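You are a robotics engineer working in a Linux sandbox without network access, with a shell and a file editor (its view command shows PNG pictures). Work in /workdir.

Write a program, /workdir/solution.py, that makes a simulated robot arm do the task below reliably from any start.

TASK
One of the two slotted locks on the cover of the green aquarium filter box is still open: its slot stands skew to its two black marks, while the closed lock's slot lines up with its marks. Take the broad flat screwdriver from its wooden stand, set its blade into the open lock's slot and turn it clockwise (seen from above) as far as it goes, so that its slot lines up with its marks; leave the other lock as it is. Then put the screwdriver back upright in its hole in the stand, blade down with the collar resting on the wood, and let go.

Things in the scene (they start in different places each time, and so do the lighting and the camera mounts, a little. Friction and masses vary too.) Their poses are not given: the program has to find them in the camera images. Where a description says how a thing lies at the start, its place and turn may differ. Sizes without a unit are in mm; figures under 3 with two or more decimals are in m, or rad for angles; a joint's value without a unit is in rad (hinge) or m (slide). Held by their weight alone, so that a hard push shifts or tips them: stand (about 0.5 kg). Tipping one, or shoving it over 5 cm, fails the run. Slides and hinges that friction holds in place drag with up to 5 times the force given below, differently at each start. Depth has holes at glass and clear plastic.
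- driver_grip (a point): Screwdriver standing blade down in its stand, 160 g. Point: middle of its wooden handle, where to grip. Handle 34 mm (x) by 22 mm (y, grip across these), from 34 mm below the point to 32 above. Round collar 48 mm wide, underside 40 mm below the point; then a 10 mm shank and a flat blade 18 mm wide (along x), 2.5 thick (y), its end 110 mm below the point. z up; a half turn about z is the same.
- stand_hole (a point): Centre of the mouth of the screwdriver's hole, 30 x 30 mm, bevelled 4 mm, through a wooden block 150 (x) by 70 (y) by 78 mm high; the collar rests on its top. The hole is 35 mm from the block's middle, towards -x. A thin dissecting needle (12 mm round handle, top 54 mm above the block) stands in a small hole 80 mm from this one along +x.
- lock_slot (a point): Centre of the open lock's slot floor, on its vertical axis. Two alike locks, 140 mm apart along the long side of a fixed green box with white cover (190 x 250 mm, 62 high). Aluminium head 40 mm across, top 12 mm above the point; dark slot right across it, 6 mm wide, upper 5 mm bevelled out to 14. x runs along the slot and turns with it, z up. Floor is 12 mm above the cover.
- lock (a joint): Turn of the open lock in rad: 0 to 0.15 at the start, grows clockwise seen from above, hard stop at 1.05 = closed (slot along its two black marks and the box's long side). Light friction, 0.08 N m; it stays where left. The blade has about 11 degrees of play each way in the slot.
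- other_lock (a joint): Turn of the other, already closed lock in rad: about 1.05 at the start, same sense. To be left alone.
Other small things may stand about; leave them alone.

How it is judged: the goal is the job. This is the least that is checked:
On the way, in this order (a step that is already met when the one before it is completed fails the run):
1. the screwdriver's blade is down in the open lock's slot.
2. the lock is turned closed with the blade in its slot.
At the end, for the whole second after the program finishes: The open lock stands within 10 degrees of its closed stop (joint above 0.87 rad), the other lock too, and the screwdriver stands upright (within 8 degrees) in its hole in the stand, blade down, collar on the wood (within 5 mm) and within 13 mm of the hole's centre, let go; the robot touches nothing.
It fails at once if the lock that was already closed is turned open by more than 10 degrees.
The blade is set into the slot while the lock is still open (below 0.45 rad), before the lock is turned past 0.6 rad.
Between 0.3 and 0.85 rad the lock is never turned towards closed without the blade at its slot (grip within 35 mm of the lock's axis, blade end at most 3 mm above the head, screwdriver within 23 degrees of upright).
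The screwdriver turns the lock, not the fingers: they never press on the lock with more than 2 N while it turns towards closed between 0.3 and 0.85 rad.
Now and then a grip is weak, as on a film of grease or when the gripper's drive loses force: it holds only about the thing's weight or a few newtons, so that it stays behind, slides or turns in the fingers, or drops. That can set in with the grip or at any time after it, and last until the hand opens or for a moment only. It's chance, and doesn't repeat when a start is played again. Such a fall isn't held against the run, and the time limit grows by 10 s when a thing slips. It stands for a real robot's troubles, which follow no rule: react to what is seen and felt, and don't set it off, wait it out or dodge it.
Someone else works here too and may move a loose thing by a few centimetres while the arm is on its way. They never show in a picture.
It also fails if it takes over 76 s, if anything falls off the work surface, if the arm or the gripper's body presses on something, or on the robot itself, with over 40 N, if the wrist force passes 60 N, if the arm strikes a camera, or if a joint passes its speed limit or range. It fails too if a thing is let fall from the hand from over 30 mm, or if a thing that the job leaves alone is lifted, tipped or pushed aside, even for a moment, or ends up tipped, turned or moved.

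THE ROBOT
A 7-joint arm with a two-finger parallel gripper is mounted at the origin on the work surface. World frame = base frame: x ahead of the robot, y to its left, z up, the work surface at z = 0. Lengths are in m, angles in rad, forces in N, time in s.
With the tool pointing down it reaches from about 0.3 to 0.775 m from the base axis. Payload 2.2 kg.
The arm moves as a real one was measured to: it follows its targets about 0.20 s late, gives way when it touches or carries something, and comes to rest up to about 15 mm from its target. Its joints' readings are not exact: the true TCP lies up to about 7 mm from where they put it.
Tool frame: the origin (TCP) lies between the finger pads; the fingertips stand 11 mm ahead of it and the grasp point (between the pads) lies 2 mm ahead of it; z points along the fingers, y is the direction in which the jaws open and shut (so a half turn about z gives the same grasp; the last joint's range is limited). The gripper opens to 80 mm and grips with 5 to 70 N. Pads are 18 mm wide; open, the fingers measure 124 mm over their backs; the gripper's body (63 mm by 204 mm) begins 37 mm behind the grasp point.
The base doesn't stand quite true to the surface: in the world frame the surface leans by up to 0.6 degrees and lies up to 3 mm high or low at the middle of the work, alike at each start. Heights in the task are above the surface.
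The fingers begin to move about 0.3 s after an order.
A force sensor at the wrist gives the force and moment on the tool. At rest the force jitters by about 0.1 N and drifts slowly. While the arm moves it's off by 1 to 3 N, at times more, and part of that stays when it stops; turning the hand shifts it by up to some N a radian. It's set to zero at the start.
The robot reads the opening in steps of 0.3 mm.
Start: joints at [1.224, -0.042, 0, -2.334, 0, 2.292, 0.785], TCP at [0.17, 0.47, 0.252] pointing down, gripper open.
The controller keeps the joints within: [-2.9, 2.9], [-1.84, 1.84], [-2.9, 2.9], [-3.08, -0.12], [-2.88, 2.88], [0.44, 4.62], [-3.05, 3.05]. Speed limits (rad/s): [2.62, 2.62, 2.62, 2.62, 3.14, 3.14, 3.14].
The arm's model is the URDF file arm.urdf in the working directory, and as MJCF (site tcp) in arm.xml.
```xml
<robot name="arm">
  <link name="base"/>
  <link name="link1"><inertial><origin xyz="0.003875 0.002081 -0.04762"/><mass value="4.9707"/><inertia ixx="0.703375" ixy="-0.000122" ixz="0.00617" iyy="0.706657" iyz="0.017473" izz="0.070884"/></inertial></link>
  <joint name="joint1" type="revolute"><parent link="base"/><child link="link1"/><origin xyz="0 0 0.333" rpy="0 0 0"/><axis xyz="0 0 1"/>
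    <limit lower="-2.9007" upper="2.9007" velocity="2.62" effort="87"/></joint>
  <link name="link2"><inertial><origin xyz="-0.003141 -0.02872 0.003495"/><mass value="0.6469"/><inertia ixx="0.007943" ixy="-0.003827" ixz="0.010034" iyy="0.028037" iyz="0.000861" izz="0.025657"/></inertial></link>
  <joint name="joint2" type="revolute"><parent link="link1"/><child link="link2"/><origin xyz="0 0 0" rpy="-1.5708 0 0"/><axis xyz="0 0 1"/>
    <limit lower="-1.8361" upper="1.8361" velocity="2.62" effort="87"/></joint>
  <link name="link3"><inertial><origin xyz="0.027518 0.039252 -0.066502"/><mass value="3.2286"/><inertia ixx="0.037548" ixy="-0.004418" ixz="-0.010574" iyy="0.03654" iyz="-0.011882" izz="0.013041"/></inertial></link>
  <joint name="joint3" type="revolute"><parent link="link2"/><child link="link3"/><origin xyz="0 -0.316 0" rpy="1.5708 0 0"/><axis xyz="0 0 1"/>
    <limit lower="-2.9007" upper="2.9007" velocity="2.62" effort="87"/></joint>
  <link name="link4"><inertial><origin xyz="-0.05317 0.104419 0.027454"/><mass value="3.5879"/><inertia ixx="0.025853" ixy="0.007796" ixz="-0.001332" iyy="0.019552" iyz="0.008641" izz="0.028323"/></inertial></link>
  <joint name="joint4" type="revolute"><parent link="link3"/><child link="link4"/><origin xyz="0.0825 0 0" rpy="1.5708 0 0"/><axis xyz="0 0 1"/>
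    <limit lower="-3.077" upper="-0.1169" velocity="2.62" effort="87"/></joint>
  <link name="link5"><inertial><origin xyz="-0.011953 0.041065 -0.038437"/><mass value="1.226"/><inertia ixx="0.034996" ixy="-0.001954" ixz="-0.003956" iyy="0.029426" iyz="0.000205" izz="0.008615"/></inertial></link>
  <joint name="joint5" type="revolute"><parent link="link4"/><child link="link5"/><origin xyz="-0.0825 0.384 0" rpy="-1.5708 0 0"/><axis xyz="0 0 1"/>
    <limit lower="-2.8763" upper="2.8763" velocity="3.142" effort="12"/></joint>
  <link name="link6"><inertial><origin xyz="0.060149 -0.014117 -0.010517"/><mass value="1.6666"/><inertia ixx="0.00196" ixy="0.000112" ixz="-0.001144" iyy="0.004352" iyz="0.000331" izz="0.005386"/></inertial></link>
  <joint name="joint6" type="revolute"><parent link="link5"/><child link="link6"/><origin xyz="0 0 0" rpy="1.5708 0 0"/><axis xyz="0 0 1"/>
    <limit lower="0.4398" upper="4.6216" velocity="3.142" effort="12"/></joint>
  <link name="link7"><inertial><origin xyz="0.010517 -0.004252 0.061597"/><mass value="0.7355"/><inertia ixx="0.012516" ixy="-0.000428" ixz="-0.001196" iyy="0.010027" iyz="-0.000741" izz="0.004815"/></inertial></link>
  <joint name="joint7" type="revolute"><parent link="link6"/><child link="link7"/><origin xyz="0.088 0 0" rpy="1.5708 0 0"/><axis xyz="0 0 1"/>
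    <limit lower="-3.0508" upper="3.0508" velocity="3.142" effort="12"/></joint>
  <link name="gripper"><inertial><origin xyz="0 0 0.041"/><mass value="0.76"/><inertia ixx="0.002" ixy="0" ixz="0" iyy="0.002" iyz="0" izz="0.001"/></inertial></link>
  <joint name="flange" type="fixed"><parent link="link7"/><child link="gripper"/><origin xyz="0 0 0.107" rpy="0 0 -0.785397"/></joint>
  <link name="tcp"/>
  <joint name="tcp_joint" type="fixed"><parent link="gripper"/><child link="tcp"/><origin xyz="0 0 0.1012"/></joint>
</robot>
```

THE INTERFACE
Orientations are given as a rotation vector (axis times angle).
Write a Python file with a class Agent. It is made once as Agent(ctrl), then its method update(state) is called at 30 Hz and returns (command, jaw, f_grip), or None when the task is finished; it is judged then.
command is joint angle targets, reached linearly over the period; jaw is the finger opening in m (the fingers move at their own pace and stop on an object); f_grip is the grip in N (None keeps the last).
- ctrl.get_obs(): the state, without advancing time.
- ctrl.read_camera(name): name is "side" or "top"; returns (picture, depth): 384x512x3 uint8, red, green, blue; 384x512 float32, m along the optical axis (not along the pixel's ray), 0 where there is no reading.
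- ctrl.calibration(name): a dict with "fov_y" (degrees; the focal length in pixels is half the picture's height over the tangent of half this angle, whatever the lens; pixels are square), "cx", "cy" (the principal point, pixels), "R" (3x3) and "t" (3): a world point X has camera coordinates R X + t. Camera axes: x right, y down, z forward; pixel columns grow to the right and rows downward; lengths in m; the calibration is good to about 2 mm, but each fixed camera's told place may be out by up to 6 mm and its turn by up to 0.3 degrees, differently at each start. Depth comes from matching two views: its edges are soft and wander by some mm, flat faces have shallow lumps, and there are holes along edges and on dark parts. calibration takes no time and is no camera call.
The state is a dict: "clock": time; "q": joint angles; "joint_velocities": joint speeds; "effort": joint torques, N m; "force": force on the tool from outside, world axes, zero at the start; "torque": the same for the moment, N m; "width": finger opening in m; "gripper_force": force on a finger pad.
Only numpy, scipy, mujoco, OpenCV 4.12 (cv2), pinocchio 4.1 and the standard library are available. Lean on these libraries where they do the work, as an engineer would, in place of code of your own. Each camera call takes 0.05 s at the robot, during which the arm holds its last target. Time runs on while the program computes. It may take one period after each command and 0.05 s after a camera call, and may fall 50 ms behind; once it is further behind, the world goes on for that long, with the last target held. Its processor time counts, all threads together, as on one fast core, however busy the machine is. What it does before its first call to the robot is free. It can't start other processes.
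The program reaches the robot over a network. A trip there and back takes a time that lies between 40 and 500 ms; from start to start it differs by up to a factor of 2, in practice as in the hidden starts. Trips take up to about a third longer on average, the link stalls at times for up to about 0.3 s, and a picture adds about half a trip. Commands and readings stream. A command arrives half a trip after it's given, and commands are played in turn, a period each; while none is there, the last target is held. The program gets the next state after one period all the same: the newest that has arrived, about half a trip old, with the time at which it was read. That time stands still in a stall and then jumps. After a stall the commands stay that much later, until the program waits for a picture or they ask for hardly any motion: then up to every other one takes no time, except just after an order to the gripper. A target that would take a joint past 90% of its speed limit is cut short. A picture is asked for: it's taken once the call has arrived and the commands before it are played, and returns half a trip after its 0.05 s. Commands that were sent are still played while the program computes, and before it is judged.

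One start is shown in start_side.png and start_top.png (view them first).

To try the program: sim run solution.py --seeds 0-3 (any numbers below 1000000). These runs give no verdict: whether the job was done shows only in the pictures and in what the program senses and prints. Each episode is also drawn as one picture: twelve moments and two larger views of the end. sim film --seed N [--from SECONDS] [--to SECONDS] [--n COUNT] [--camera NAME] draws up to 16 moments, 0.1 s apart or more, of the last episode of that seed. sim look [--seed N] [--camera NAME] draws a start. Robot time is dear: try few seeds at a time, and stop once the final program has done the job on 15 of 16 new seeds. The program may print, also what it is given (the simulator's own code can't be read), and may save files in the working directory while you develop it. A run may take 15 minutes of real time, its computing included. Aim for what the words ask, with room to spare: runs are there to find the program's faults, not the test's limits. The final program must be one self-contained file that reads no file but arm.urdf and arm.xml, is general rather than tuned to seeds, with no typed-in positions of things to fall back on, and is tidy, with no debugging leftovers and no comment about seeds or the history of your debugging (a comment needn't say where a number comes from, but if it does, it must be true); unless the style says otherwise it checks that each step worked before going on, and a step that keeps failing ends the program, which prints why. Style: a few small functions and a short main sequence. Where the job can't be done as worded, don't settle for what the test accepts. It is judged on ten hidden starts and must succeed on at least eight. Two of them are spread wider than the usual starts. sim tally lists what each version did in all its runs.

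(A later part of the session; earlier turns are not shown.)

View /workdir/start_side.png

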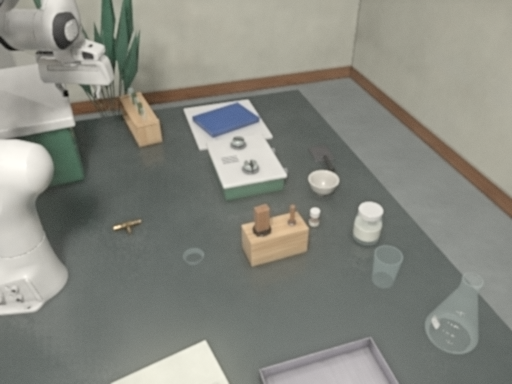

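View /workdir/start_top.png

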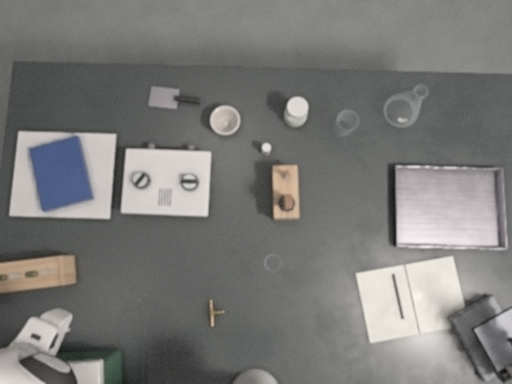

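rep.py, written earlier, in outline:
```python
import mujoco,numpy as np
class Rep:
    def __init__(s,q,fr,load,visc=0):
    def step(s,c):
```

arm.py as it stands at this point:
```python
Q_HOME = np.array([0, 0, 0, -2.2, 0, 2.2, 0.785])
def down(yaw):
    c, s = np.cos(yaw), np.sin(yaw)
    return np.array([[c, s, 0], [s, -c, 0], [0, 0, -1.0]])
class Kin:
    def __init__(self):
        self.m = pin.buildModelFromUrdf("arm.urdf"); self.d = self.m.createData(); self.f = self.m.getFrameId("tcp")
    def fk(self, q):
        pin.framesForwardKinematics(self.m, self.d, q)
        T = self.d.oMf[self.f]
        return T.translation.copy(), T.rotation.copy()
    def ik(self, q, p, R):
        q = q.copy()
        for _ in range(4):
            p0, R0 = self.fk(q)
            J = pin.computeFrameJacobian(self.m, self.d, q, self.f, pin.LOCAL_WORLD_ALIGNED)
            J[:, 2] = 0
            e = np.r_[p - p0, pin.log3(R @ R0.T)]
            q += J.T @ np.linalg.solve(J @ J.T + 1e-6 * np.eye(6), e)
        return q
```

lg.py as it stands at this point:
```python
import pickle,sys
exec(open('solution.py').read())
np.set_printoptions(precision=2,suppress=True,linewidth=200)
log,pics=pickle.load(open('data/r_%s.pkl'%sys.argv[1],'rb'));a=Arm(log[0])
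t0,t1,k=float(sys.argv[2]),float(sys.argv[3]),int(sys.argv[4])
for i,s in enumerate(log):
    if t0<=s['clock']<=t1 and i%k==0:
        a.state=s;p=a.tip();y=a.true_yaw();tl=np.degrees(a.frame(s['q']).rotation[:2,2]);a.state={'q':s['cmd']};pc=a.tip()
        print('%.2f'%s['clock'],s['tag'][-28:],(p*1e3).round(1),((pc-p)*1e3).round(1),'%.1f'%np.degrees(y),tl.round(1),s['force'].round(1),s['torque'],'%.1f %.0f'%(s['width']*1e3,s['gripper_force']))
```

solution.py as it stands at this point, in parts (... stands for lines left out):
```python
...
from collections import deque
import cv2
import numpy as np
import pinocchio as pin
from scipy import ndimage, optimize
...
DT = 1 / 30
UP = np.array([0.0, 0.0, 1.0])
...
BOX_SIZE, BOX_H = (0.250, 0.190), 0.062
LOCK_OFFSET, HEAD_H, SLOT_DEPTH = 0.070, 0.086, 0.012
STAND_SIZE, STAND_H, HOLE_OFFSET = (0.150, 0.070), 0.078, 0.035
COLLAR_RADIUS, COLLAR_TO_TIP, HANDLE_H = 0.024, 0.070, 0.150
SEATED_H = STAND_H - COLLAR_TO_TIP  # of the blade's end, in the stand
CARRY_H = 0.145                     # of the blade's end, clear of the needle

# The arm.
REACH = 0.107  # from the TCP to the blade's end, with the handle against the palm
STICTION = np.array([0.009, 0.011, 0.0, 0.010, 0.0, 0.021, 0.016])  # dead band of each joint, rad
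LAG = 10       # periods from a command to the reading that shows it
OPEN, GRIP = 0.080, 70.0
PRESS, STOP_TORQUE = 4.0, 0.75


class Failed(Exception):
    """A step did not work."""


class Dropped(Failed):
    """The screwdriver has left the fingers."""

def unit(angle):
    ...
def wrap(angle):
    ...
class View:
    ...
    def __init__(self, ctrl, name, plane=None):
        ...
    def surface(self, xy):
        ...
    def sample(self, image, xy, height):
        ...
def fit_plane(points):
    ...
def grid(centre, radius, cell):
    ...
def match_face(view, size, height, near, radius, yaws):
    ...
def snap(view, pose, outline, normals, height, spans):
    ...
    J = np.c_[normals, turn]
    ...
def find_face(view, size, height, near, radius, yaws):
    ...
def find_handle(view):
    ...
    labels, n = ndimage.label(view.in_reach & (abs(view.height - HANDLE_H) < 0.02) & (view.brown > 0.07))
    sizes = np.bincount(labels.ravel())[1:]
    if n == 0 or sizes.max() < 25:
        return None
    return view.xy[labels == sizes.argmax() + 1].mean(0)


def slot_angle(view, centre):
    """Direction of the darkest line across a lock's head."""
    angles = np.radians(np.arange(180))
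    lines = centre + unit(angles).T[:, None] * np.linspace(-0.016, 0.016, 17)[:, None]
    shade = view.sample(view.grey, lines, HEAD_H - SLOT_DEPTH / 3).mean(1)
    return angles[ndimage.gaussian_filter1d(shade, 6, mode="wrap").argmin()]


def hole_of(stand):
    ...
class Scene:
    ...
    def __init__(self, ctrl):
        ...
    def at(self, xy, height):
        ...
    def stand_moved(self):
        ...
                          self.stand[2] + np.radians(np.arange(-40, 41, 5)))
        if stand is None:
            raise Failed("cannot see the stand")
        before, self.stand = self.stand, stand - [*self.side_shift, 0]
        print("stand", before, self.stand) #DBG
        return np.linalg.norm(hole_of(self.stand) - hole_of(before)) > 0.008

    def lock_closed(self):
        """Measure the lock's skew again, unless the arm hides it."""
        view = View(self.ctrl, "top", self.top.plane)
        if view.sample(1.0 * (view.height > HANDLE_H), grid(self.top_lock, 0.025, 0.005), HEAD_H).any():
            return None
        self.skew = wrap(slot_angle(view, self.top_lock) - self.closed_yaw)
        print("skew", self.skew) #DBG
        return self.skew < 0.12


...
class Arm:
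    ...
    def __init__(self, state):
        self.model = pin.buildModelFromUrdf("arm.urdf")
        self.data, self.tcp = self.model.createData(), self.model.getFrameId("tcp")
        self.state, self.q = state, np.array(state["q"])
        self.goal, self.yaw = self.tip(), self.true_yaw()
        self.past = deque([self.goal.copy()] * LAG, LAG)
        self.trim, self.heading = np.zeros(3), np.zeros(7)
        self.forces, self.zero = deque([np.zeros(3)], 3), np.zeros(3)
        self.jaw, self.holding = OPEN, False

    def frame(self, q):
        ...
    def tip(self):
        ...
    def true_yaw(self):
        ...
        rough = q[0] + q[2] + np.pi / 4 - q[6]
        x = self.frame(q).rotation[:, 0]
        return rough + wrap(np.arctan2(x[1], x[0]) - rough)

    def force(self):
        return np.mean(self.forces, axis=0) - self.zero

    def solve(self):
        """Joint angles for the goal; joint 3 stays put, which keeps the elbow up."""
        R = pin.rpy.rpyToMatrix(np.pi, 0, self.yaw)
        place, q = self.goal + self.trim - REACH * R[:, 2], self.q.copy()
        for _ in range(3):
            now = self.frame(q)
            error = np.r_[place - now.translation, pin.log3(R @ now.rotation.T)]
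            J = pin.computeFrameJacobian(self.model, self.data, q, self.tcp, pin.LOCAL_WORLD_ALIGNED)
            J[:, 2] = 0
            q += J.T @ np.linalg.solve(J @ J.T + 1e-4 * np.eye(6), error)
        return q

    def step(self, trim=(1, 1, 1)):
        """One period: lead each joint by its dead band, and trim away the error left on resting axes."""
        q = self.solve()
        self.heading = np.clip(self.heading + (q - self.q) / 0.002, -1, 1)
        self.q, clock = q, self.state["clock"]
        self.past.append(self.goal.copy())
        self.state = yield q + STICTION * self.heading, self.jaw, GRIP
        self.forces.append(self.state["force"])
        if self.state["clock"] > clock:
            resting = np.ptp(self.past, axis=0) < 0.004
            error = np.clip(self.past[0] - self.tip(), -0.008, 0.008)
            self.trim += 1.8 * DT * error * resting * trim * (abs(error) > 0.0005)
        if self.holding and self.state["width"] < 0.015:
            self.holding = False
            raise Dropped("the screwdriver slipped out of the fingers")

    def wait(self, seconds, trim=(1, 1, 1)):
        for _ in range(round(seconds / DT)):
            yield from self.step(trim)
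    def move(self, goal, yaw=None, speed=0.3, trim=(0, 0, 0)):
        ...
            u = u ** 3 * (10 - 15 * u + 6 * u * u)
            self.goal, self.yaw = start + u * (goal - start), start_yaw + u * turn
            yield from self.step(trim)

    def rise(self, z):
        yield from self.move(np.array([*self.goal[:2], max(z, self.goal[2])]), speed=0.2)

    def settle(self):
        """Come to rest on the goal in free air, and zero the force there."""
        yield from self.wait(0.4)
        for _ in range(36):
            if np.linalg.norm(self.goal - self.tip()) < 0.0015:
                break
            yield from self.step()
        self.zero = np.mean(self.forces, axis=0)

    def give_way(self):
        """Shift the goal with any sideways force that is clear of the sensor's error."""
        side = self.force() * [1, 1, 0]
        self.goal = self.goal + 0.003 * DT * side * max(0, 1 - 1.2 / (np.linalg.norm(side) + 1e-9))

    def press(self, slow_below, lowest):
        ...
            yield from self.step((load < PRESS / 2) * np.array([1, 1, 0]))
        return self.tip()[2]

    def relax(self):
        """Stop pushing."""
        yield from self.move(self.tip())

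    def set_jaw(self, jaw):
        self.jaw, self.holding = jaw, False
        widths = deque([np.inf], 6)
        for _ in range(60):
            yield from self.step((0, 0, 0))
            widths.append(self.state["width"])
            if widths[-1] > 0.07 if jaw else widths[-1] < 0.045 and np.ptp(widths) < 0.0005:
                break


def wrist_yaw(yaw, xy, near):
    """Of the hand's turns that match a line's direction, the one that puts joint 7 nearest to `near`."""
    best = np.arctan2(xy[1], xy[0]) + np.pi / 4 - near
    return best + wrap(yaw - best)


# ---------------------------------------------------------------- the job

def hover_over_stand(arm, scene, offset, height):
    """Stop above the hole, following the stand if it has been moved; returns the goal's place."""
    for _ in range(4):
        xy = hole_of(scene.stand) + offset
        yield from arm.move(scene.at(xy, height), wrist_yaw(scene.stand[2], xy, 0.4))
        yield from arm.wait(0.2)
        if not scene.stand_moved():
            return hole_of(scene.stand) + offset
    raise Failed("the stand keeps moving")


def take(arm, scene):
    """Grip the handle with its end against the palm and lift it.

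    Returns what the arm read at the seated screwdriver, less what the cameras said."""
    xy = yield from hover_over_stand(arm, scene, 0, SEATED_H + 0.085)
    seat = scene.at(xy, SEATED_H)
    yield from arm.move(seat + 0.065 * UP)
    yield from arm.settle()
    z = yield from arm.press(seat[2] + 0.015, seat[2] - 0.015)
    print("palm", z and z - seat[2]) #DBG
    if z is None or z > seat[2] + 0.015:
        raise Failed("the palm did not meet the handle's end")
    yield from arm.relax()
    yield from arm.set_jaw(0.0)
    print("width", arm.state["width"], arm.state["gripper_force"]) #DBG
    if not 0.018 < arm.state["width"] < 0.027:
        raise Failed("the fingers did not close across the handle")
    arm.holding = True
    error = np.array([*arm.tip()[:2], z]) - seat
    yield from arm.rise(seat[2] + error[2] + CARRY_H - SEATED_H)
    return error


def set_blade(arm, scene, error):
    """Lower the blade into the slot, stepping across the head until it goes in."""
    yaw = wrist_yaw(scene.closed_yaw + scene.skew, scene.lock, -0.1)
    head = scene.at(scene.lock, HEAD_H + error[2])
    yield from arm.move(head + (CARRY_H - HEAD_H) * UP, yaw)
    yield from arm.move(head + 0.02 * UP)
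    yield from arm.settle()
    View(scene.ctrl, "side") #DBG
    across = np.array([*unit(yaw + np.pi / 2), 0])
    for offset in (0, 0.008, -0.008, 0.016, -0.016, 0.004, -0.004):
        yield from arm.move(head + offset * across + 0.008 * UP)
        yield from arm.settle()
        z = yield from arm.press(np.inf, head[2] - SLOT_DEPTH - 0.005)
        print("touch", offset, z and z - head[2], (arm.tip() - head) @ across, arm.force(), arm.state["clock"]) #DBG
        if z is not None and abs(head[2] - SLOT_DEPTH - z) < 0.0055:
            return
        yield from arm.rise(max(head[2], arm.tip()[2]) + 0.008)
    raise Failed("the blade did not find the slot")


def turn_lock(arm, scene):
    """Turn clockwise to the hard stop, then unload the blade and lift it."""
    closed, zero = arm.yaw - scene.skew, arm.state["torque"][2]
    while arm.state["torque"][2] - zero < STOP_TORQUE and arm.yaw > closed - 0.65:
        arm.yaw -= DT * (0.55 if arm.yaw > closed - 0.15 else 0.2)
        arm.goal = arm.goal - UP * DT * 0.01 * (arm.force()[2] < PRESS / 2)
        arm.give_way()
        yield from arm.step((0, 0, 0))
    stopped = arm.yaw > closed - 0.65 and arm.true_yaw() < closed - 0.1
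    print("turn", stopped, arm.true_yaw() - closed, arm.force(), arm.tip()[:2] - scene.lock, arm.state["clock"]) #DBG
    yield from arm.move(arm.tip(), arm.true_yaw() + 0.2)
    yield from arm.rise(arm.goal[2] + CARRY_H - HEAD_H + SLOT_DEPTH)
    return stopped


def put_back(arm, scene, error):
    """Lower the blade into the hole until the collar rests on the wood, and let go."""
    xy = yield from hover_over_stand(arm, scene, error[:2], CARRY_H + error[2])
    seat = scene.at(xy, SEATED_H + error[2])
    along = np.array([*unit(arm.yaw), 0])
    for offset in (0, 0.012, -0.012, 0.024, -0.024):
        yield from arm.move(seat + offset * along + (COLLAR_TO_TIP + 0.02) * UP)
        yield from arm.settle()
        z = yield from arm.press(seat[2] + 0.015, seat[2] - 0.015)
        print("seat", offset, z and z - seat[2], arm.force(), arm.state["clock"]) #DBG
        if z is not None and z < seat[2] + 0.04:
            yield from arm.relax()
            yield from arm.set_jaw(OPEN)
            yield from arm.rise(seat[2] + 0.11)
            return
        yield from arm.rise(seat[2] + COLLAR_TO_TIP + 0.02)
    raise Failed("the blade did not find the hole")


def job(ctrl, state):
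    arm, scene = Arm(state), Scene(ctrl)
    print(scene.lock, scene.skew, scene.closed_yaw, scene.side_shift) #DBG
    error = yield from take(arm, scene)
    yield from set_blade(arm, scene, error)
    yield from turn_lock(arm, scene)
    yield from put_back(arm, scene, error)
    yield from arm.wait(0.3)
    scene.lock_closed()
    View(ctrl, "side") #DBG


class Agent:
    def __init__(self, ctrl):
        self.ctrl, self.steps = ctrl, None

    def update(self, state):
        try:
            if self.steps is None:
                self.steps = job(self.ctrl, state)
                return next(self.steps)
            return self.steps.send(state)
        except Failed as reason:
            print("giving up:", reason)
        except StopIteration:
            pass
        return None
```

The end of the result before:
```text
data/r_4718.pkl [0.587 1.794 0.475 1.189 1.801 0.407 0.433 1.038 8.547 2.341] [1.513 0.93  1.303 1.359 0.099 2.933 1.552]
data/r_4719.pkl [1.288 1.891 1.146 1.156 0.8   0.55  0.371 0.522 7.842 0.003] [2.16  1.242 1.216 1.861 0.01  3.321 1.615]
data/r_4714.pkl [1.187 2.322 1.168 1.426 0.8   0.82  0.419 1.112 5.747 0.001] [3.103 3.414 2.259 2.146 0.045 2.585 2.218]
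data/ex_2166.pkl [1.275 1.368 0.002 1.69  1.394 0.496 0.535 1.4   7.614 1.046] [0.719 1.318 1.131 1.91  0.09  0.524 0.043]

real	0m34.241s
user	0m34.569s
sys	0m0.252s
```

```bash
cd /workdir; cat > tune.py <<'E'
import itertools,sys
from rep import Rep,Kq,Kx
exec(open('solution.py').read())
np.set_printoptions(precision=1,suppress=True,linewidth=200)
FR=np.array([1.2,1.8,0,1.4,0,.48,.4])
class A(Arm):
    def step(self, trim=(1,1,1)):
        if P['inc']: q=qq=self.solve()
        else:
            q=self.solve(); t=self.trim; self.trim=t*0; qq=self.solve(); self.trim=t
        self.heading=np.clip(self.heading+(qq-getattr(self,'qq',qq))/P['sc'],-1,1); self.qq=qq
        self.q=q; self.past.append(self.goal.copy())
        J=pin.computeFrameJacobian(self.model,self.data,q,self.model.getFrameId('gripper'),pin.LOCAL_WORLD_ALIGNED)
        K=J.T@(Kx[:,None]*J)+np.diag(Kq)
        lead=np.linalg.solve(K,FR*self.heading) if P['K'] else STICTION*self.heading
        self.state=yield q+P['a']*lead,0,0
        resting=np.ptp(self.past,axis=0)<0.002
        error=np.clip(self.past[0]-self.tip(),-.008,.008)
        self.trim+=P['g']*DT*error*resting*trim
def scen(a,rng,out):
    a.past=deque([a.goal.copy()]*14,14)
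    p=np.array([rng.uniform(.43,.58),rng.uniform(-.27,-.1),.1])
    yield from a.move(p,0.);yield from a.wait(1.)
    for i in range(75):
        a.goal=a.goal-UP*DT*.035;yield from a.step((1,1,0))
    out.append(np.linalg.norm((a.tip()-p)[:2]))
    yield from a.rise(.15)
    p=np.array([rng.uniform(.5,.62),rng.uniform(.1,.35),.15]);yield from a.move(p,2.4);p[2]=.1
    for o in(0,.008,-.008):
        g=p+o*np.array([.6,.8,0]);yield from a.move(g);yield from a.wait(.9 if o==0 else .5)
        for i in range(30):
            a.goal=a.goal-UP*DT*.02;yield from a.step((1,1,0))
        out.append(np.linalg.norm((a.tip()-g)[:2]));yield from a.wait(.5,(0,0,0));yield from a.rise(.1)
for K,inc,al,g,sc in [(0,1,1,1.8,.002),(0,0,0,1.5,.002),(0,0,.8,1.2,.002),(1,0,.7,1.2,.002),(1,0,1,1.2,.002),(1,0,.85,1.8,.002),(1,1,.6,1.,.002),(1,1,.8,1.,.004),(1,1,.8,.6,.002),(1,1,.6,1.5,.005)]:
    P=dict(K=K,inc=inc,a=al,g=g,sc=sc);R=[]
    for sd in range(8):
        rng=np.random.default_rng(sd);q=np.array([1.224,-.042,0,-2.334,0,2.292,.785])
        r=Rep(q,np.array([1.2,1.8,1,1.4,.8,.48,.4])*rng.uniform(.75,1.25,7),rng.uniform(1,3),.3);a=A({'q':q});out=[];gen=scen(a,rng,out);buf=deque([q]*8,8)
        try:
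            c=next(gen)
            while 1: buf.append(r.step(c[0]));c=gen.send({'q':buf[0]})
        except StopIteration:R.append(out)
    R=np.array(R)*1e3;print(P,R.mean(0),R.max(0))
E
time python tune.py
```

```text
{'K': 0, 'inc': 1, 'a': 1, 'g': 1.8, 'sc': 0.002} [4.  2.9 3.1 7.9] [ 5.6  6.7  4.4 11.4]
{'K': 0, 'inc': 0, 'a': 0, 'g': 1.5, 'sc': 0.002} [0.7 2.4 5.  3.3] [0.8 3.2 6.7 5.7]
{'K': 0, 'inc': 0, 'a': 0.8, 'g': 1.2, 'sc': 0.002} [0.7 1.8 2.8 4.1] [1.3 2.5 4.2 5. ]
{'K': 1, 'inc': 0, 'a': 0.7, 'g': 1.2, 'sc': 0.002} [0.2 2.  1.5 1.2] [0.6 2.4 2.7 2.2]
{'K': 1, 'inc': 0, 'a': 1, 'g': 1.2, 'sc': 0.002} [0.1 2.  1.5 0.9] [0.3 2.4 2.7 1.4]
{'K': 1, 'inc': 0, 'a': 0.85, 'g': 1.8, 'sc': 0.002} [0.2 3.  0.7 0.9] [0.5 3.6 1.4 2. ]
{'K': 1, 'inc': 1, 'a': 0.6, 'g': 1.0, 'sc': 0.002} [0.4 1.8 1.7 1.4] [1.2 2.6 2.4 2.6]
{'K': 1, 'inc': 1, 'a': 0.8, 'g': 1.0, 'sc': 0.004} [0.3 1.8 1.2 1. ] [0.4 2.4 2.1 1.7]
{'K': 1, 'inc': 1, 'a': 0.8, 'g': 0.6, 'sc': 0.002} [0.7 0.8 1.  1.2] [1.1 1.6 1.5 1.8]
{'K': 1, 'inc': 1, 'a': 0.6, 'g': 1.5, 'sc': 0.005} [0.3 3.2 1.1 1.8] [1.2 3.8 1.6 3.1]

real	0m37.499s
user	0m37.800s
sys	0m0.233s
```

```bash
cd /workdir; cat > v4.py <<'E'
import pickle,sys
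exec(open('solution.py').read())
class C:
    def __init__(s,p):s.p=p
    def read_camera(s,n):return s.p[2],s.p[3]
    def calibration(s,n):return s.p[4]
rows=[]
for f in sys.argv[1:]:
    log,pics=pickle.load(open('data/r_%s.pkl'%f,'rb'));r=[]
    v=View(C(pics[0]),'top');h=find_handle(v);st=find_face(v,STAND_SIZE,STAND_H,h,.05,np.radians(np.arange(0,180,5)))
    g=grid(0,.04,.00025)@np.array([unit(st[2]),unit(st[2]+np.pi/2)])+h
    r.append(np.dstack([v.sample(pics[0][2][...,k].astype('f4'),g,.15) for k in(2,1,0)])[:320,:320])
    a=Arm(log[0]);sv=View(C(pics[1]),'side')
    for p in pics[2:]:
        if p[0]=='side':
            a.state=p[5];t=a.tip();x=sv.R@(t+[0,0,.04])+sv.t;u,w=(sv.focal*x[:2]/x[2]+sv.centre).astype(int)
            r.append(cv2.resize(p[2][w-32:w+32,u-32:u+32,::-1],None,fx=5,fy=5,interpolation=cv2.INTER_CUBIC))
    rows.append(np.hstack((r+[r[0]*0]*6)[:6]))
cv2.imwrite('o.png',np.vstack(rows))
E
python v4.py 4714 4715 4718 4719
```

View /workdir/o.png

```text
[ WARN:0@2.996] global loadsave.cpp:1063 imwrite_ Unsupported depth image for selected encoder is fallbacked to CV_8U.
```

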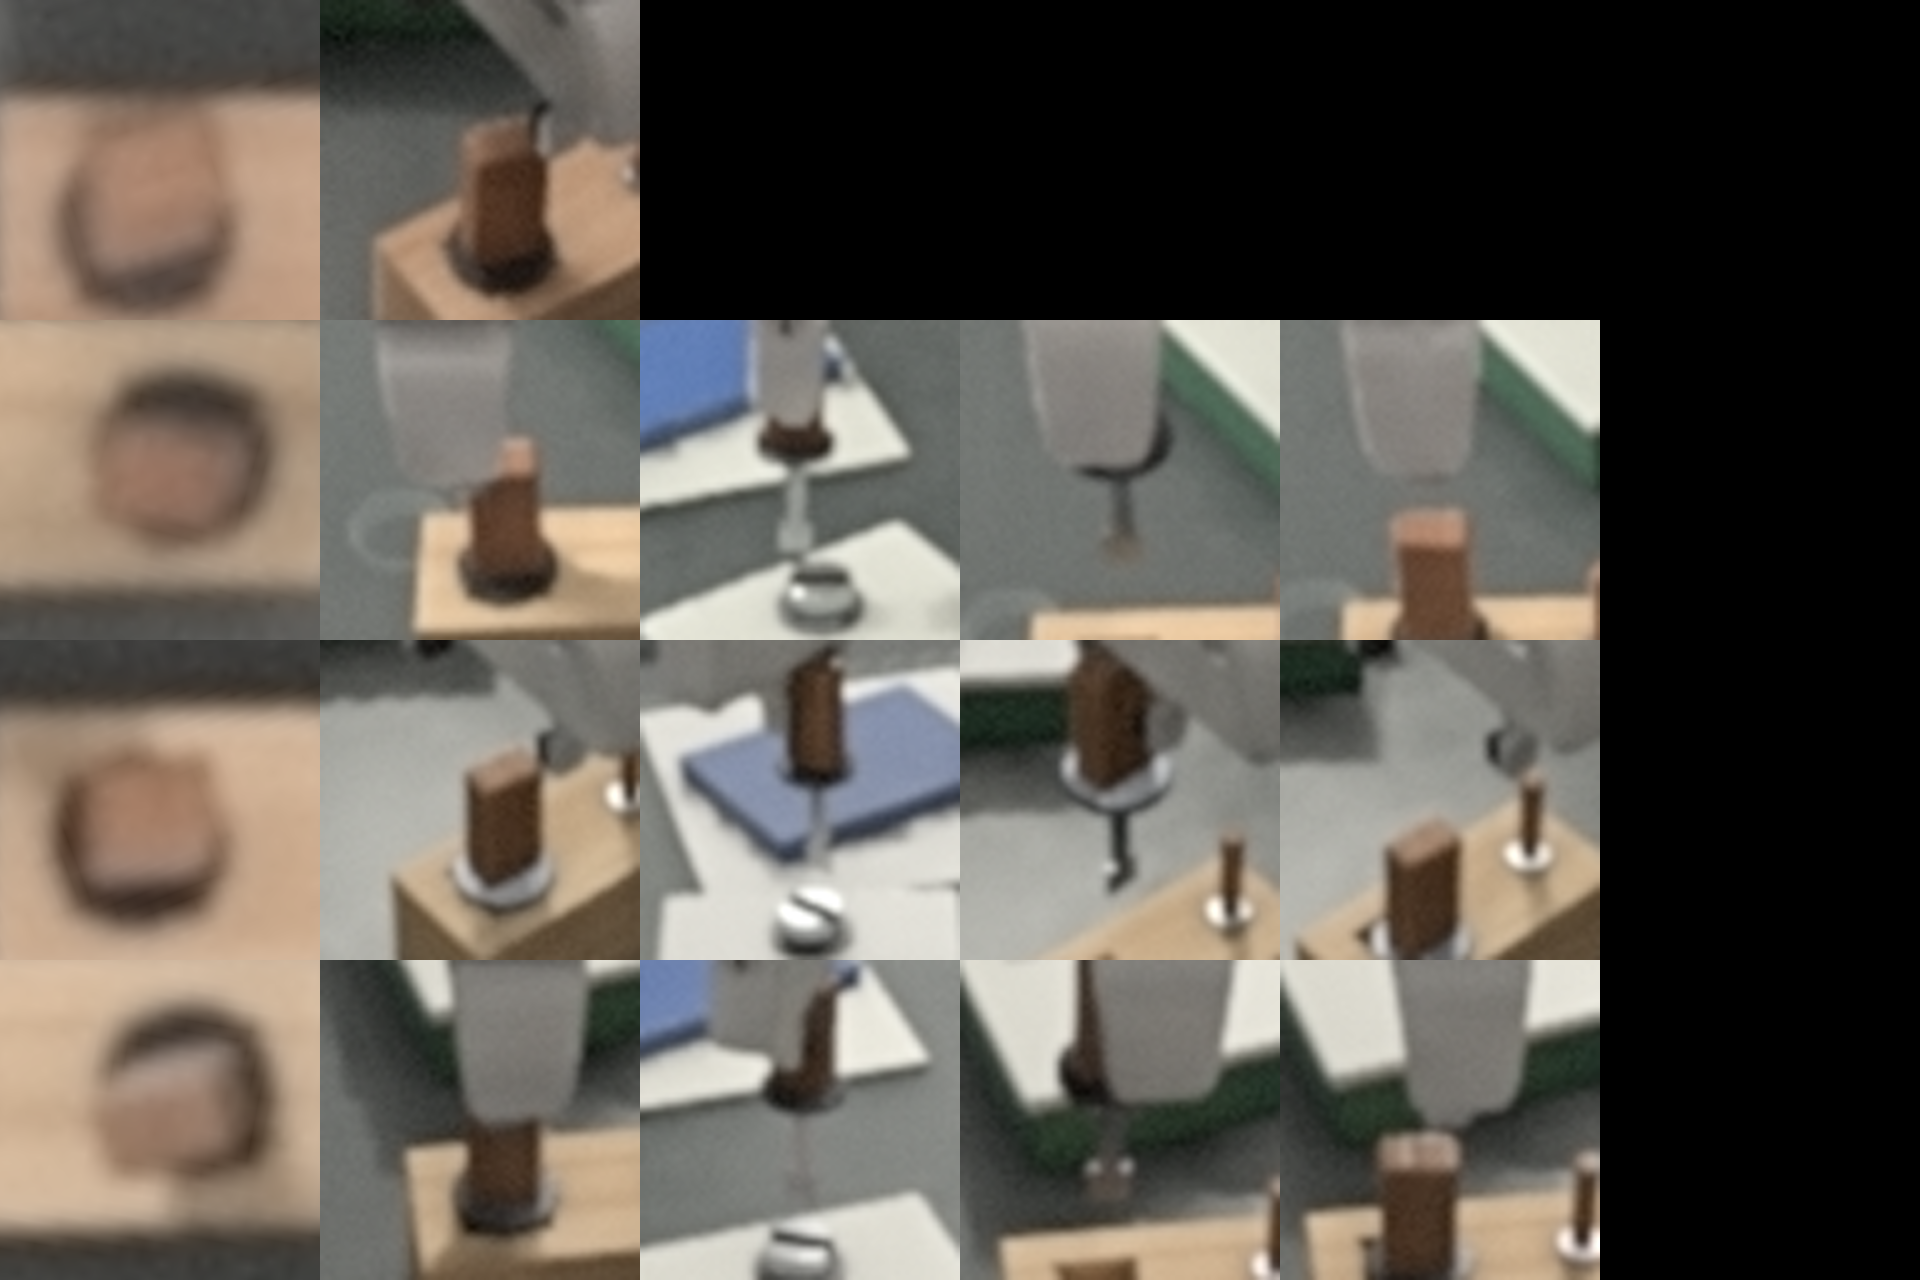

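```bash
cd /workdir; cat > v5.py <<'E'
import pickle,sys,glob
exec(open('solution.py').read())
class C:
    def __init__(s,p):s.p=p
    def read_camera(s,n):return s.p[2],s.p[3]
    def calibration(s,n):return s.p[4]
def hy(v,h,R):
    g=grid(h,.03,.001);im=ndimage.gaussian_filter(v.sample(v.grey,g,.14),1.2);gy,gx=np.gradient(im);z=gx+1j*gy
    w=np.exp(-(np.linalg.norm(g-h,axis=-1)/R)**4);return np.angle((w*z**4/(abs(z)**2+1e-6)).sum())/4
ims=[]
P=[(f,('top','',*d['top'][k],d['top_cal'])) for f in sorted(glob.glob('data/g*')) for d in [pickle.load(open(f,'rb'))] for k in range(3)]
for f,p in P:
    v=View(C(p),'top');h=find_handle(v);st=find_face(v,STAND_SIZE,STAND_H,h,.05,np.radians(np.arange(0,180,5)));st[2]=wrap(st[2])
    a=[np.degrees(wrap(2*(hy(v,h,R)-st[2]))/2) for R in(.015,.018,.022,.03)]
    print(f,np.round(a,1),((h-hole_of(st))*1e3).round(1))
    g=grid(0,.04,.00025)@np.array([unit(st[2]),unit(st[2]+np.pi/2)])+h
    im=np.dstack([v.sample(p[2][...,k].astype('f4'),g,.15) for k in(2,1,0)]).astype('u1')
    b=cv2.boxPoints(((160,160),(136,88),a[1])).astype(int);cv2.polylines(im,[b],True,(0,255,0));ims.append(im)
cv2.imwrite('o.png',np.vstack([np.hstack(ims[i::3]) for i in range(3)]))
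E
python v5.py
```

View /workdir/o.png

```text
data/g00_943.pkl [ 0.4 -2.7 -3.  -2.2] [2.3 2.1]
data/g00_943.pkl [ 2.4 -2.8 -3.1 -1.9] [3.3 1.5]
data/g00_943.pkl [-0.1 -2.8 -2.9 -2.2] [2.1 2.5]
data/g01_947.pkl [9.6 8.1 5.9 3.7] [ 0.4 -0.5]
data/g01_947.pkl [10.4  7.9  5.6  2.7] [-2.  -2.7]
data/g01_947.pkl [10.   8.4  5.8  2.3] [ 1.2 -2.1]
data/g02_945.pkl [-12.7 -11.2 -10.2  -9.7] [2.1 3.8]
data/g02_945.pkl [-12.1 -10.7  -9.8  -9.3] [2.1 3.5]
data/g02_945.pkl [-12.6 -11.2 -10.4  -9.7] [1.8 4.7]
data/g03_944.pkl [-10.5  -8.8  -6.8  -3.4] [1.2 0.7]
data/g03_944.pkl [-13.4 -11.7  -8.3  -3. ] [1.6 2.5]
data/g03_944.pkl [-11.6 -10.1  -7.4  -3. ] [1.7 1.7]
```

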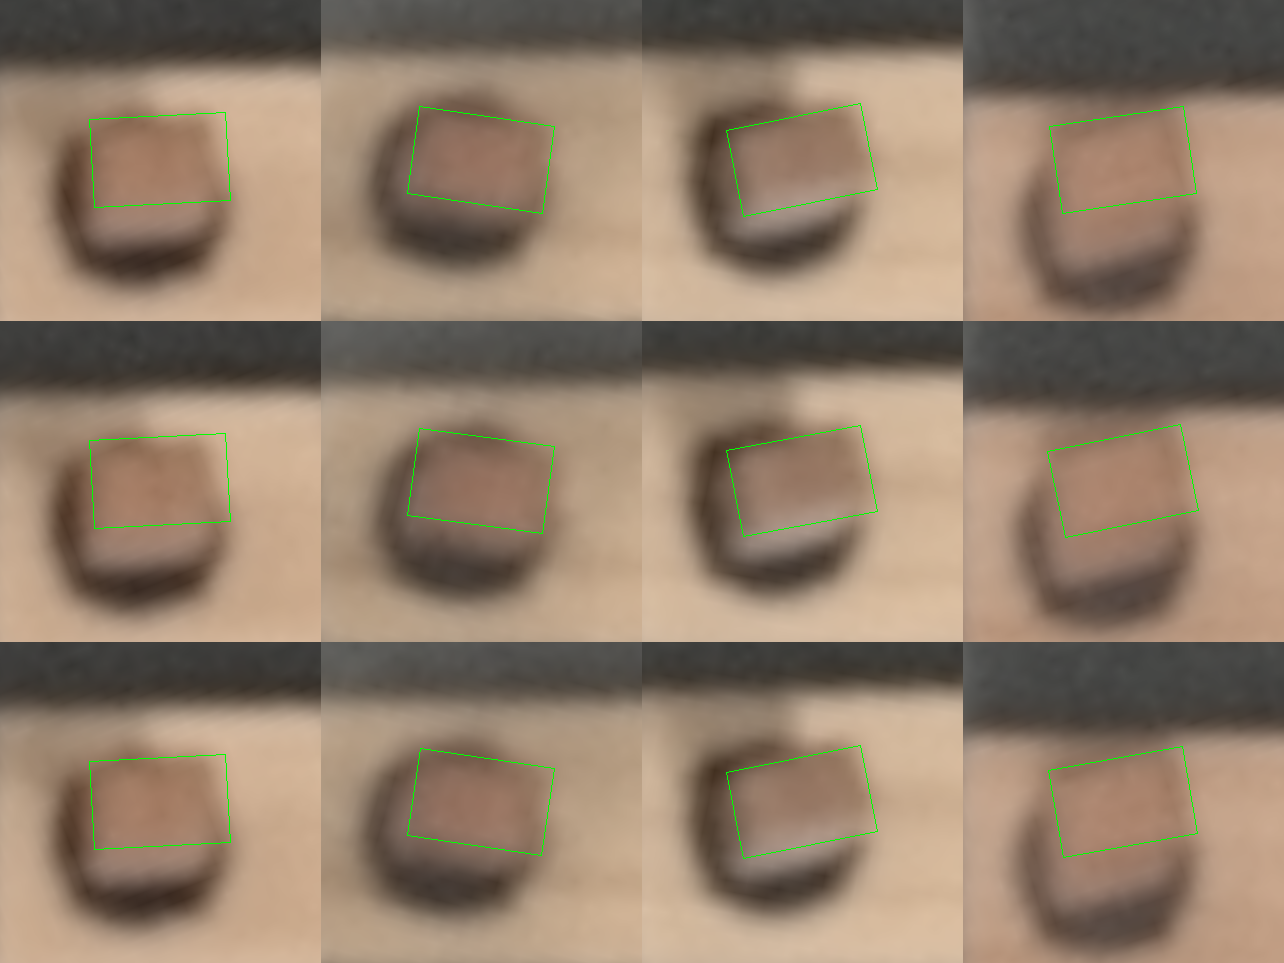

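```bash
cd /workdir; cat > edit1.py <<'E'
s=open('solution.py').read()
def rep(a,b):
    global s
    assert s.count(a)==1,a
    s=s.replace(a,b)
def between(a,b,new):
    global s
    i=s.index(a);j=s.index(b,i);s=s[:i]+new+s[j:]
between('STICTION =','class Failed','''JOINT_STIFFNESS = np.diag([40.0, 30, 50, 25, 35, 25, 10])  # approximate, like the next two
HAND_STIFFNESS = np.diag([750.0, 750, 750, 15, 15, 15])
JOINT_FRICTION = np.array([1.0, 1.45, 0, 1.1, 0, 0.38, 0.32])  # the share of it that is made up for, N m
LAG = 14       # periods until a command has shown in the readings
OPEN, GRIP, WEAK_GRIP = 0.080, 70.0, 25.0
PRESS, STOP_TORQUE = 4.0, 0.75


''')
rep('''def slot_angle(''','''def handle_skew(view, handle, yaw):
    """Turn of the handle against a given yaw, from the edges of its rectangular outline."""
    local = grid(0, 0.03, 0.001)
    dy, dx = np.gradient(ndimage.gaussian_filter(view.sample(view.grey, handle + local, HANDLE_H - 0.01), 1.2))
    edges, weight = dx + 1j * dy, np.exp(-(np.linalg.norm(local, axis=-1) / 0.017) ** 4)
    return np.angle(np.sum(weight * abs(edges) ** 2 * np.exp(4j * (np.angle(edges) - yaw)))) / 4


def find_collar(view, empty, near, height):
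    """Place of the held screwdriver, from the near rim of its collar darkening the empty scene; or None."""
    dark = np.clip((0.9 - view.grey / (empty.grey + 1)) / 0.35, 0, 1)
    towards = view.eye[:2] - near
    arc = np.radians(np.arange(20, 100, 8))
    rim = unit(np.arctan2(towards[1], towards[0]) + np.r_[-arc, arc]).T
    places = grid(near, 0.026, 0.001).reshape(-1, 1, 2)
    inner, outer = (view.sample(dark, places + (COLLAR_RADIUS + d) * rim, height) for d in (-0.004, 0.004))
    score = (inner - outer).mean(1)
    print("collar score", score.max()) #DBG
    return places[score.argmax(), 0] if score.max() > 0.25 else None


def slot_angle(''')
rep('''        locks = [''','''        self.handle_skew = handle_skew(top, handle, stand[2])
        locks = [''')
rep('''    def lock_closed(self):''','''    def blade_offset(self, tip, height):
        """How far from the arm's reading the side camera sees the blade, whose end is at that height."""
        view, near = View(self.ctrl, "side", self.side.plane), tip[:2] + self.side_shift
        collar = find_collar(view, self.side, near, height + COLLAR_TO_TIP)
        print("collar", None if collar is None else collar - near) #DBG
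        return np.zeros(2) if collar is None else collar - near

    def driver_in_stand(self):
        handle = find_handle(View(self.ctrl, "side", self.side.plane))
        print("handle", None if handle is None else handle - self.side_shift - hole_of(self.stand)) #DBG
        return handle is not None and np.linalg.norm(handle - self.side_shift - hole_of(self.stand)) < 0.022

    def lock_closed(self):''')
rep('''        self.data, self.tcp = self.model.createData(), self.model.getFrameId("tcp")
''','''        self.data = self.model.createData()
        self.tcp, self.flange = self.model.getFrameId("tcp"), self.model.getFrameId("gripper")
''')
rep('''    def solve(self):''','''    def jacobian(self, q, frame):
        return pin.computeFrameJacobian(self.model, self.data, q, frame, pin.LOCAL_WORLD_ALIGNED)

    def solve(self):''')
rep("J = pin.computeFrameJacobian(self.model, self.data, q, self.tcp, pin.LOCAL_WORLD_ALIGNED)","J = self.jacobian(q, self.tcp)")
between('    def step(','        if self.holding','''    def step(self, trim=(1, 1, 1)):
        """One period: lead the joints by their friction, and trim away the error left on resting axes."""
        q = self.solve()
        self.heading = np.clip(self.heading + (q - self.q) / 0.004, -1, 1)
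        J = self.jacobian(q, self.flange)
        lead = np.linalg.solve(JOINT_STIFFNESS + J.T @ HAND_STIFFNESS @ J, JOINT_FRICTION * self.heading)
        self.q, clock = q, self.state["clock"]
        self.past.append(self.goal)
        self.state = yield q + lead, self.jaw, GRIP
        self.forces.append(self.state["force"])
        if self.state["clock"] > clock:
            resting = np.ptp(self.past, axis=0) < 0.002
            self.trim += 0.8 * DT * np.clip(self.goal - self.tip(), -0.008, 0.008) * resting * trim
''')
between('    def settle(','    def give_way','''    def settle(self, limit=1.2):
        """Come to rest on the goal in free air, and zero the force there."""
        yield from self.wait(0.4)
        for _ in range(round(limit / DT)):
            if np.linalg.norm(self.goal - self.tip()) < 0.0025:
                break
            yield from self.step()
        self.zero = np.mean(self.forces, axis=0)

''')
rep("yield from self.move(self.tip())","yield from self.move(self.tip() - 0.002 * UP)")
between('    def set_jaw','def wrist_yaw','''    def release(self, jaw=OPEN):
        self.jaw, self.holding = jaw, False
        for _ in range(60):
            if self.state["width"] > jaw - 0.01:
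                return
            yield from self.step((0, 0, 0))
        raise Failed("the fingers did not open")

    def grip(self):
        self.jaw = 0.0
        for _ in range(60):
            if self.state["gripper_force"] > WEAK_GRIP or self.state["width"] < 0.015:
                break
            yield from self.step((0, 0, 0))
        yield from self.wait(0.2, (0, 0, 0))
        print("width", self.state["width"], self.state["gripper_force"]) #DBG
        if not 0.018 < self.state["width"] < 0.027:
            raise Failed("the fingers did not close across the handle")
        self.holding = True

    def firm_grip(self):
        """Take a fresh grip while this one is weak; the screwdriver must be propped up."""
        for _ in range(3):
            if self.state["gripper_force"] > WEAK_GRIP:
                return
            print("the grip is weak: gripping again")
            yield from self.release(0.045)
            yield from self.grip()
        raise Failed("the grip stays weak")


''')
between('def hover_over_stand','class Agent','''def hover_over_stand(arm, scene, offset, height):
    """Stop above the hole, following the stand if it has been moved; returns the place to go down at."""
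    for _ in range(4):
        xy = hole_of(scene.stand) + offset
        yield from arm.move(scene.at(xy, height), wrist_yaw(scene.stand[2] + scene.handle_skew, xy, 0.4))
        yield from arm.wait(0.3)
        if not scene.stand_moved():
            return hole_of(scene.stand) + offset
    raise Failed("the stand keeps moving")


def take(arm, scene):
    """Grip the handle with its end against the palm and lift it.

    Returns what the arm read at the seated screwdriver, less what the cameras said."""
    xy = yield from hover_over_stand(arm, scene, 0, SEATED_H + 0.1)
    seat = scene.at(xy, SEATED_H)
    yield from arm.move(seat + 0.06 * UP)
    yield from arm.settle(0.5)
    z = yield from arm.press(seat[2] + 0.015, seat[2] - 0.015)
    print("palm", z and z - seat[2], arm.tip() - seat, arm.state["clock"]) #DBG
    if z is None or z > seat[2] + 0.015:
        raise Failed("the palm did not meet the handle's end")
    View(scene.ctrl, "side") #DBG
    yield from arm.relax()
    yield from arm.grip()
    yield from arm.firm_grip()
    error = arm.tip() - seat
    print("error", error) #DBG
    yield from arm.rise(arm.tip()[2] + CARRY_H - SEATED_H)
    return error


def set_blade(arm, scene, error):
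    """Lower the blade into the slot, stepping across the head until it goes in."""
    yaw = wrist_yaw(scene.closed_yaw + scene.skew, scene.lock, -0.1)
    head = scene.at(scene.lock, HEAD_H + error[2])
    yield from arm.move(head + (CARRY_H - HEAD_H) * UP, yaw)
    yield from arm.move(head + 0.015 * UP)
    yield from arm.settle(0.5)
    head[:2] -= scene.blade_offset(arm.tip(), HEAD_H + arm.tip()[2] - head[2])
    across = np.array([*unit(yaw + np.pi / 2), 0])
    for offset in (0, 0.008, -0.008, 0.016, -0.016, 0.004, -0.004):
        yield from arm.move(head + offset * across + 0.008 * UP)
        yield from arm.settle()
        z = yield from arm.press(np.inf, head[2] - SLOT_DEPTH - 0.005)
        print("touch", offset, z and z - head[2], (arm.tip() - head) @ across, arm.force(), arm.state["clock"]) #DBG
        if z is not None and abs(head[2] - SLOT_DEPTH - z) < 0.0055:
            return
        yield from arm.rise(max(head[2], arm.tip()[2]) + 0.008)
    raise Failed("the blade did not find the slot")


def turn_lock(arm, scene):
    """Turn clockwise to the hard stop, then unload the blade and lift it; returns whether the stop was felt."""
    closed, zero = arm.yaw - scene.skew, arm.state["torque"][2]
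    t0 = arm.tip() #DBG
    while arm.state["torque"][2] - zero < STOP_TORQUE and arm.yaw > closed - 0.7:
        yield from arm.firm_grip()
        arm.yaw -= DT * (0.55 if arm.yaw > closed - 0.2 else 0.2)
        arm.goal = arm.goal - UP * DT * 0.01 * (arm.force()[2] < PRESS)
        arm.give_way()
        yield from arm.step((0, 0, 0))
    stopped = arm.yaw > closed - 0.7 and arm.true_yaw() < closed - 0.1
    print("turn", stopped, arm.true_yaw() - closed, arm.force(), arm.tip() - t0, arm.state["clock"]) #DBG
    yield from arm.move(arm.goal, arm.true_yaw() + 0.2)
    yield from arm.wait(0.2, (0, 0, 0))
    yield from arm.firm_grip()
    yield from arm.rise(arm.tip()[2] + CARRY_H - HEAD_H + SLOT_DEPTH)
    return stopped


def put_back(arm, scene, error):
    """Lower the blade into the hole until the collar rests on the wood, and let go."""
    xy = yield from hover_over_stand(arm, scene, error[:2], CARRY_H + error[2])
    seat = scene.at(xy, SEATED_H + error[2])
    along = np.array([*unit(arm.yaw), 0])
    for offset in (0, 0.012, -0.012, 0.024, -0.024):
        yield from arm.move(seat + offset * along + (COLLAR_TO_TIP + 0.02) * UP)
        yield from arm.settle(0.5)
        z = yield from arm.press(seat[2] + 0.015, seat[2] - 0.015)
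        print("seat", offset, z and z - seat[2], arm.tip() - seat, arm.force(), arm.state["clock"]) #DBG
        if z is not None and z < seat[2] + 0.04:
            yield from arm.relax()
            yield from arm.release()
            return
        yield from arm.rise(seat[2] + COLLAR_TO_TIP + 0.02)
    raise Failed("the blade did not find the hole")


def job(ctrl, state):
    arm, scene = Arm(state), Scene(ctrl)
    print(scene.lock, scene.skew, scene.closed_yaw, scene.side_shift, scene.handle_skew) #DBG
    closed = False
    for _ in range(4):
        try:
            error = yield from take(arm, scene)
            yield from set_blade(arm, scene, error)
            closed = yield from turn_lock(arm, scene)
            yield from put_back(arm, scene, error)
        except Failed as reason:
            print(reason, arm.state["clock"])
            if arm.holding:
                yield from arm.rise(CARRY_H + 0.01)
                yield from put_back(arm, scene, error)
            yield from arm.release()
        yield from arm.rise(CARRY_H + 0.01)
        yield from arm.wait(0.3)
        scene.stand_moved()
        seen = scene.lock_closed()
        if not scene.driver_in_stand():
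            raise Failed("the screwdriver is not in its stand")
        if closed if seen is None else seen:
            print("the lock is closed and the screwdriver is back")
            return
    raise Failed("the lock is still open")


''')
open('solution.py','w').write(s)
E
python edit1.py; cat > go.sh <<'E'
cat solution.py tail.py > dev.py && sim run dev.py --seeds $1 | grep -v 'drawn\|printed:' | sed 's/peaks.*limit)://'
E
sh go.sh 0-5
```

```text
seed 0: ran (43.32 s, 0.38 s of it while the program computed)
   {'wrist_N': 10.41, 'joint_speed': 0.5}
    data/r_8210.pkl
    [0.5681 0.141 ] 0.974536081403917 1.2769386536687677 [-0.0036 -0.0043] -0.16089616412611438
    stand [ 0.554  -0.246   0.2877] [ 0.5547 -0.2451  0.2888]
    palm -0.005376542247922771 [ 0.0025 -0.0015 -0.0054] 9.0
    width 0.021504 69.78090763092041
    error [ 0.0019 -0.001  -0.005 ]
    collar score 0.77789223
    collar [0.    0.004]
    touch 0 -0.0004565149394867296 -0.0006087953629981741 [-1.4115 -1.25    7.672 ] 18.2917
    touch 0.008 -0.0002545831758333922 0.006721816012853145 [-1.5908 -0.5519  7.0912] 21.3083
    touch -0.008 -0.012179233000411918 -0.008635300076664408 [-2.176  -1.4918  7.3365] 24.8917
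    turn True -0.5427944056025638 [ 0.7297 -0.4846  5.7769] [-0.0003 -0.0007  0.    ] 29.3917
    stand [ 0.5547 -0.2451  0.2888] [ 0.5546 -0.2448  0.2908]
    seat 0 0.006722064720922141 [ 0.0028 -0.0007  0.0067] [-0.9753  0.2352  6.6695] 38.3917
    stand [ 0.5546 -0.2448  0.2908] [ 0.5547 -0.2448  0.2889]
    skew 0.014604992807036199
    handle [ 0.0025 -0.0016]
    the lock is closed and the screwdriver is back
seed 1: ran (35.33 s, 0.33 s of it while the program computed)
   {'wrist_N': 9.08, 'joint_speed': 0.53}
    data/r_8206.pkl
    [0.6066 0.2201] 0.9344814458924695 1.8405920647785143 [ 0.0027 -0.0055] 0.15086728177014747
    stand [ 0.471  -0.147   5.9903] [ 0.4724 -0.1463  5.993 ]
    palm 0.004554772128910227 [ 0.004  -0.0011  0.0046] 7.9333
    width 0.021504 69.88028168678284
    error [ 0.0031 -0.0005  0.0051]
    collar score 0.8557156
    collar [-0.006  0.01 ]
    touch 0 -0.010568399757693636 -0.002513749011363656 [-0.4047  0.2436  5.9626] 18.1
    turn True -0.34929551058142305 [-0.6687  1.0875  5.5431] [0.0007 0.0018 0.0001] 21.3417
    stand [ 0.4724 -0.1463  5.993 ] [ 0.4725 -0.146   5.9877]
    seat 0 -0.00014766619484775714 [ 0.0043 -0.0011 -0.0001] [-1.7525  1.0756  8.7077] 30.525
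    stand [ 0.4725 -0.146   5.9877] [ 0.4725 -0.1462  5.9928]
    skew 0.009456942335474894
    handle [0.0036 0.0003]
    the lock is closed and the screwdriver is back
seed 2: ran (43.63 s, 0.35 s of it while the program computed)
   {'wrist_N': 10.11, 'joint_speed': 0.46}
    data/r_8209.pkl
    [0.5372 0.3357] 0.9110622325770228 1.3229592099757188 [0.0011 0.0018] -0.038193987092845
    stand [ 0.5427 -0.1171  0.3726] [ 0.5433 -0.1155  0.371 ]
    palm -0.0004188150288453804 [ 0.0036 -0.0008 -0.0004] 8.5917
    width 0.021504 69.69310641288757
    error [ 0.0025 -0.0003 -0.0001]
    collar score 0.77961844
    collar [0.009 0.005]
    touch 0 0.00027469664878890243 -0.0006505312299072792 [-2.3831 -1.117   9.3788] 18.2
    touch 0.008 0.000490748007965433 0.007528261852113778 [-1.2995 -0.3893  7.5798] 21.3417
    touch -0.008 -0.011480732971822477 -0.00870323538347687 [-1.5753 -1.4009  8.324 ] 24.9667
    turn True -0.3728121967421232 [ 0.5279 -1.448   7.4519] [ 0.0047  0.0006 -0.    ] 28.4583
    stand [ 0.5433 -0.1155  0.371 ] [ 0.5436 -0.1157  0.3779]
    seat 0 -0.00018364086421683926 [ 0.004  -0.0009 -0.0002] [-2.0828  0.4618  9.6896] 38.3167
    stand [ 0.5436 -0.1157  0.3779] [ 0.5434 -0.1155  0.3752]
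    skew 0.003491021539971717
    handle [-0.0009 -0.0037]
    the lock is closed and the screwdriver is back
seed 3: ran (35.61 s, 0.31 s of it while the program computed)
   {'wrist_N': 8.94, 'joint_speed': 0.53}
    data/r_8212.pkl
    [0.5723 0.1628] 0.9457812424522878 1.6198527579793767 [0.     0.0003] -0.20301162079162013
    stand [ 0.5142 -0.1873  6.115 ] [ 0.5155 -0.1851  6.0974]
    palm 0.0016195486374580466 [ 0.003  -0.001   0.0016] 8.2417
    width 0.021504 69.73565697669983
    error [ 0.0022 -0.0006  0.0019]
    collar score 0.6535264
    collar [0.    0.002]
    touch 0 -0.00983995979539655 -0.0015485994261265298 [-0.6762 -0.3702  6.5543] 18.425
    turn True -0.33797763813637616 [-0.2043  1.1204  5.1459] [0.0016 0.001  0.    ] 21.6083
    stand [ 0.5155 -0.1851  6.0974] [ 0.5152 -0.1851  6.0966]
    seat 0 -0.00010669896276399755 [ 0.0028 -0.0008 -0.0001] [-1.2871  0.8773  6.109 ] 30.8167
    stand [ 0.5152 -0.1851  6.0966] [ 0.5153 -0.1846  6.1005]
    skew -0.01414984614459347
    handle [ 0.0006 -0.0021]
    the lock is closed and the screwdriver is back
seed 4: ran (51.08 s, 0.62 s of it while the program computed)
   {'wrist_N': 9.21, 'joint_speed': 0.41}
    data/r_9131.pkl
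    [0.6183 0.3162] 0.9005588464873115 1.316009303545487 [-0.0023 -0.0059] 0.1185287464666322
    stand [ 0.6658 -0.0622  0.3694] [ 0.6704 -0.0537  0.3696]
    stand [ 0.6704 -0.0537  0.3696] [ 0.6705 -0.0537  0.3543]
    palm 0.006578610730086785 [0.003  0.     0.0066] 9.1417
    width 0.021504 69.77978825569153
    error [0.0022 0.     0.0069]
    collar score 0.8596756
    collar [-0.001  0.016]
    touch 0 -0.0003441719623230449 0.0004391115358096916 [-1.1642 -1.4941  7.0438] 18.9667
    touch 0.008 -0.018200608777004065 0.006774096934417556 [-1.4287 -0.4559  6.4762] 22.9
    touch -0.008 -0.00014883297135281914 -0.008935357337502763 [-1.1087 -0.9567  6.8029] 25.9833
    touch 0.016 None 0.01589440187501191 [-0.7581 -0.1315  2.843 ] 29.5417
    touch -0.016 -0.012124777519317592 -0.01791706593983069 [-1.4978 -0.5634  6.5748] 33.3333
    turn True -0.34923010303581226 [-1.2008 -0.0265  7.3617] [-0.0069 -0.0008 -0.0001] 36.675
    stand [ 0.6705 -0.0537  0.3543] [ 0.6699 -0.0529  0.3878]
    seat 0 -0.0001832651295859914 [ 0.0021  0.0002 -0.0002] [-1.8289  0.5455  7.0104] 45.975
    stand [ 0.6699 -0.0529  0.3878] [ 0.6704 -0.0536  0.3867]
    skew 0.010440927970203573
    handle [-0.0038  0.0051]
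    the lock is closed and the screwdriver is back
seed 5: ran (41.99 s, 0.42 s of it while the program computed)
   {'wrist_N': 12.36, 'joint_speed': 0.58}
    data/r_9221.pkl
    [0.6539 0.1044] 0.9688282088658609 1.439726158886314 [-0.0027 -0.0023] 0.0026900222404688664
    stand [ 0.4574 -0.0573 -0.0921] [ 0.4601 -0.0588 -0.0828]
    palm -0.003035883059870695 [ 0.0046 -0.0008 -0.003 ] 8.2083
    width 0.021759999999999998 69.37424716015812
    error [ 0.0032 -0.0006 -0.0025]
    collar score 0.7171087
    collar [-0.002  0.009]
    touch 0 0.0010526874417658566 -0.0013865290328305116 [-1.7926  0.1013  6.4953] 17.75
    touch 0.008 0.001041308875894209 0.006972632920070686 [-1.2776 -0.3803  7.0059] 20.675
    touch -0.008 -0.011000230361625618 -0.010521342591780483 [-1.736  -0.8797  7.7704] 24.3417
    turn True -0.3700580971488199 [-0.5571  0.6283  7.8766] [-0.001  -0.0012 -0.    ] 27.7667
    stand [ 0.4601 -0.0588 -0.0828] [ 0.4602 -0.0585 -0.0834]
    seat 0 -0.0001464728659641354 [ 0.0049 -0.0002 -0.0001] [-1.3706  0.0827  9.3041] 36.6917
    stand [ 0.4602 -0.0585 -0.0834] [ 0.46   -0.0586 -0.079 ]
    skew -0.026009464770907043
    handle [ 0.0049 -0.0019]
    the lock is closed and the screwdriver is back
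6 run
```

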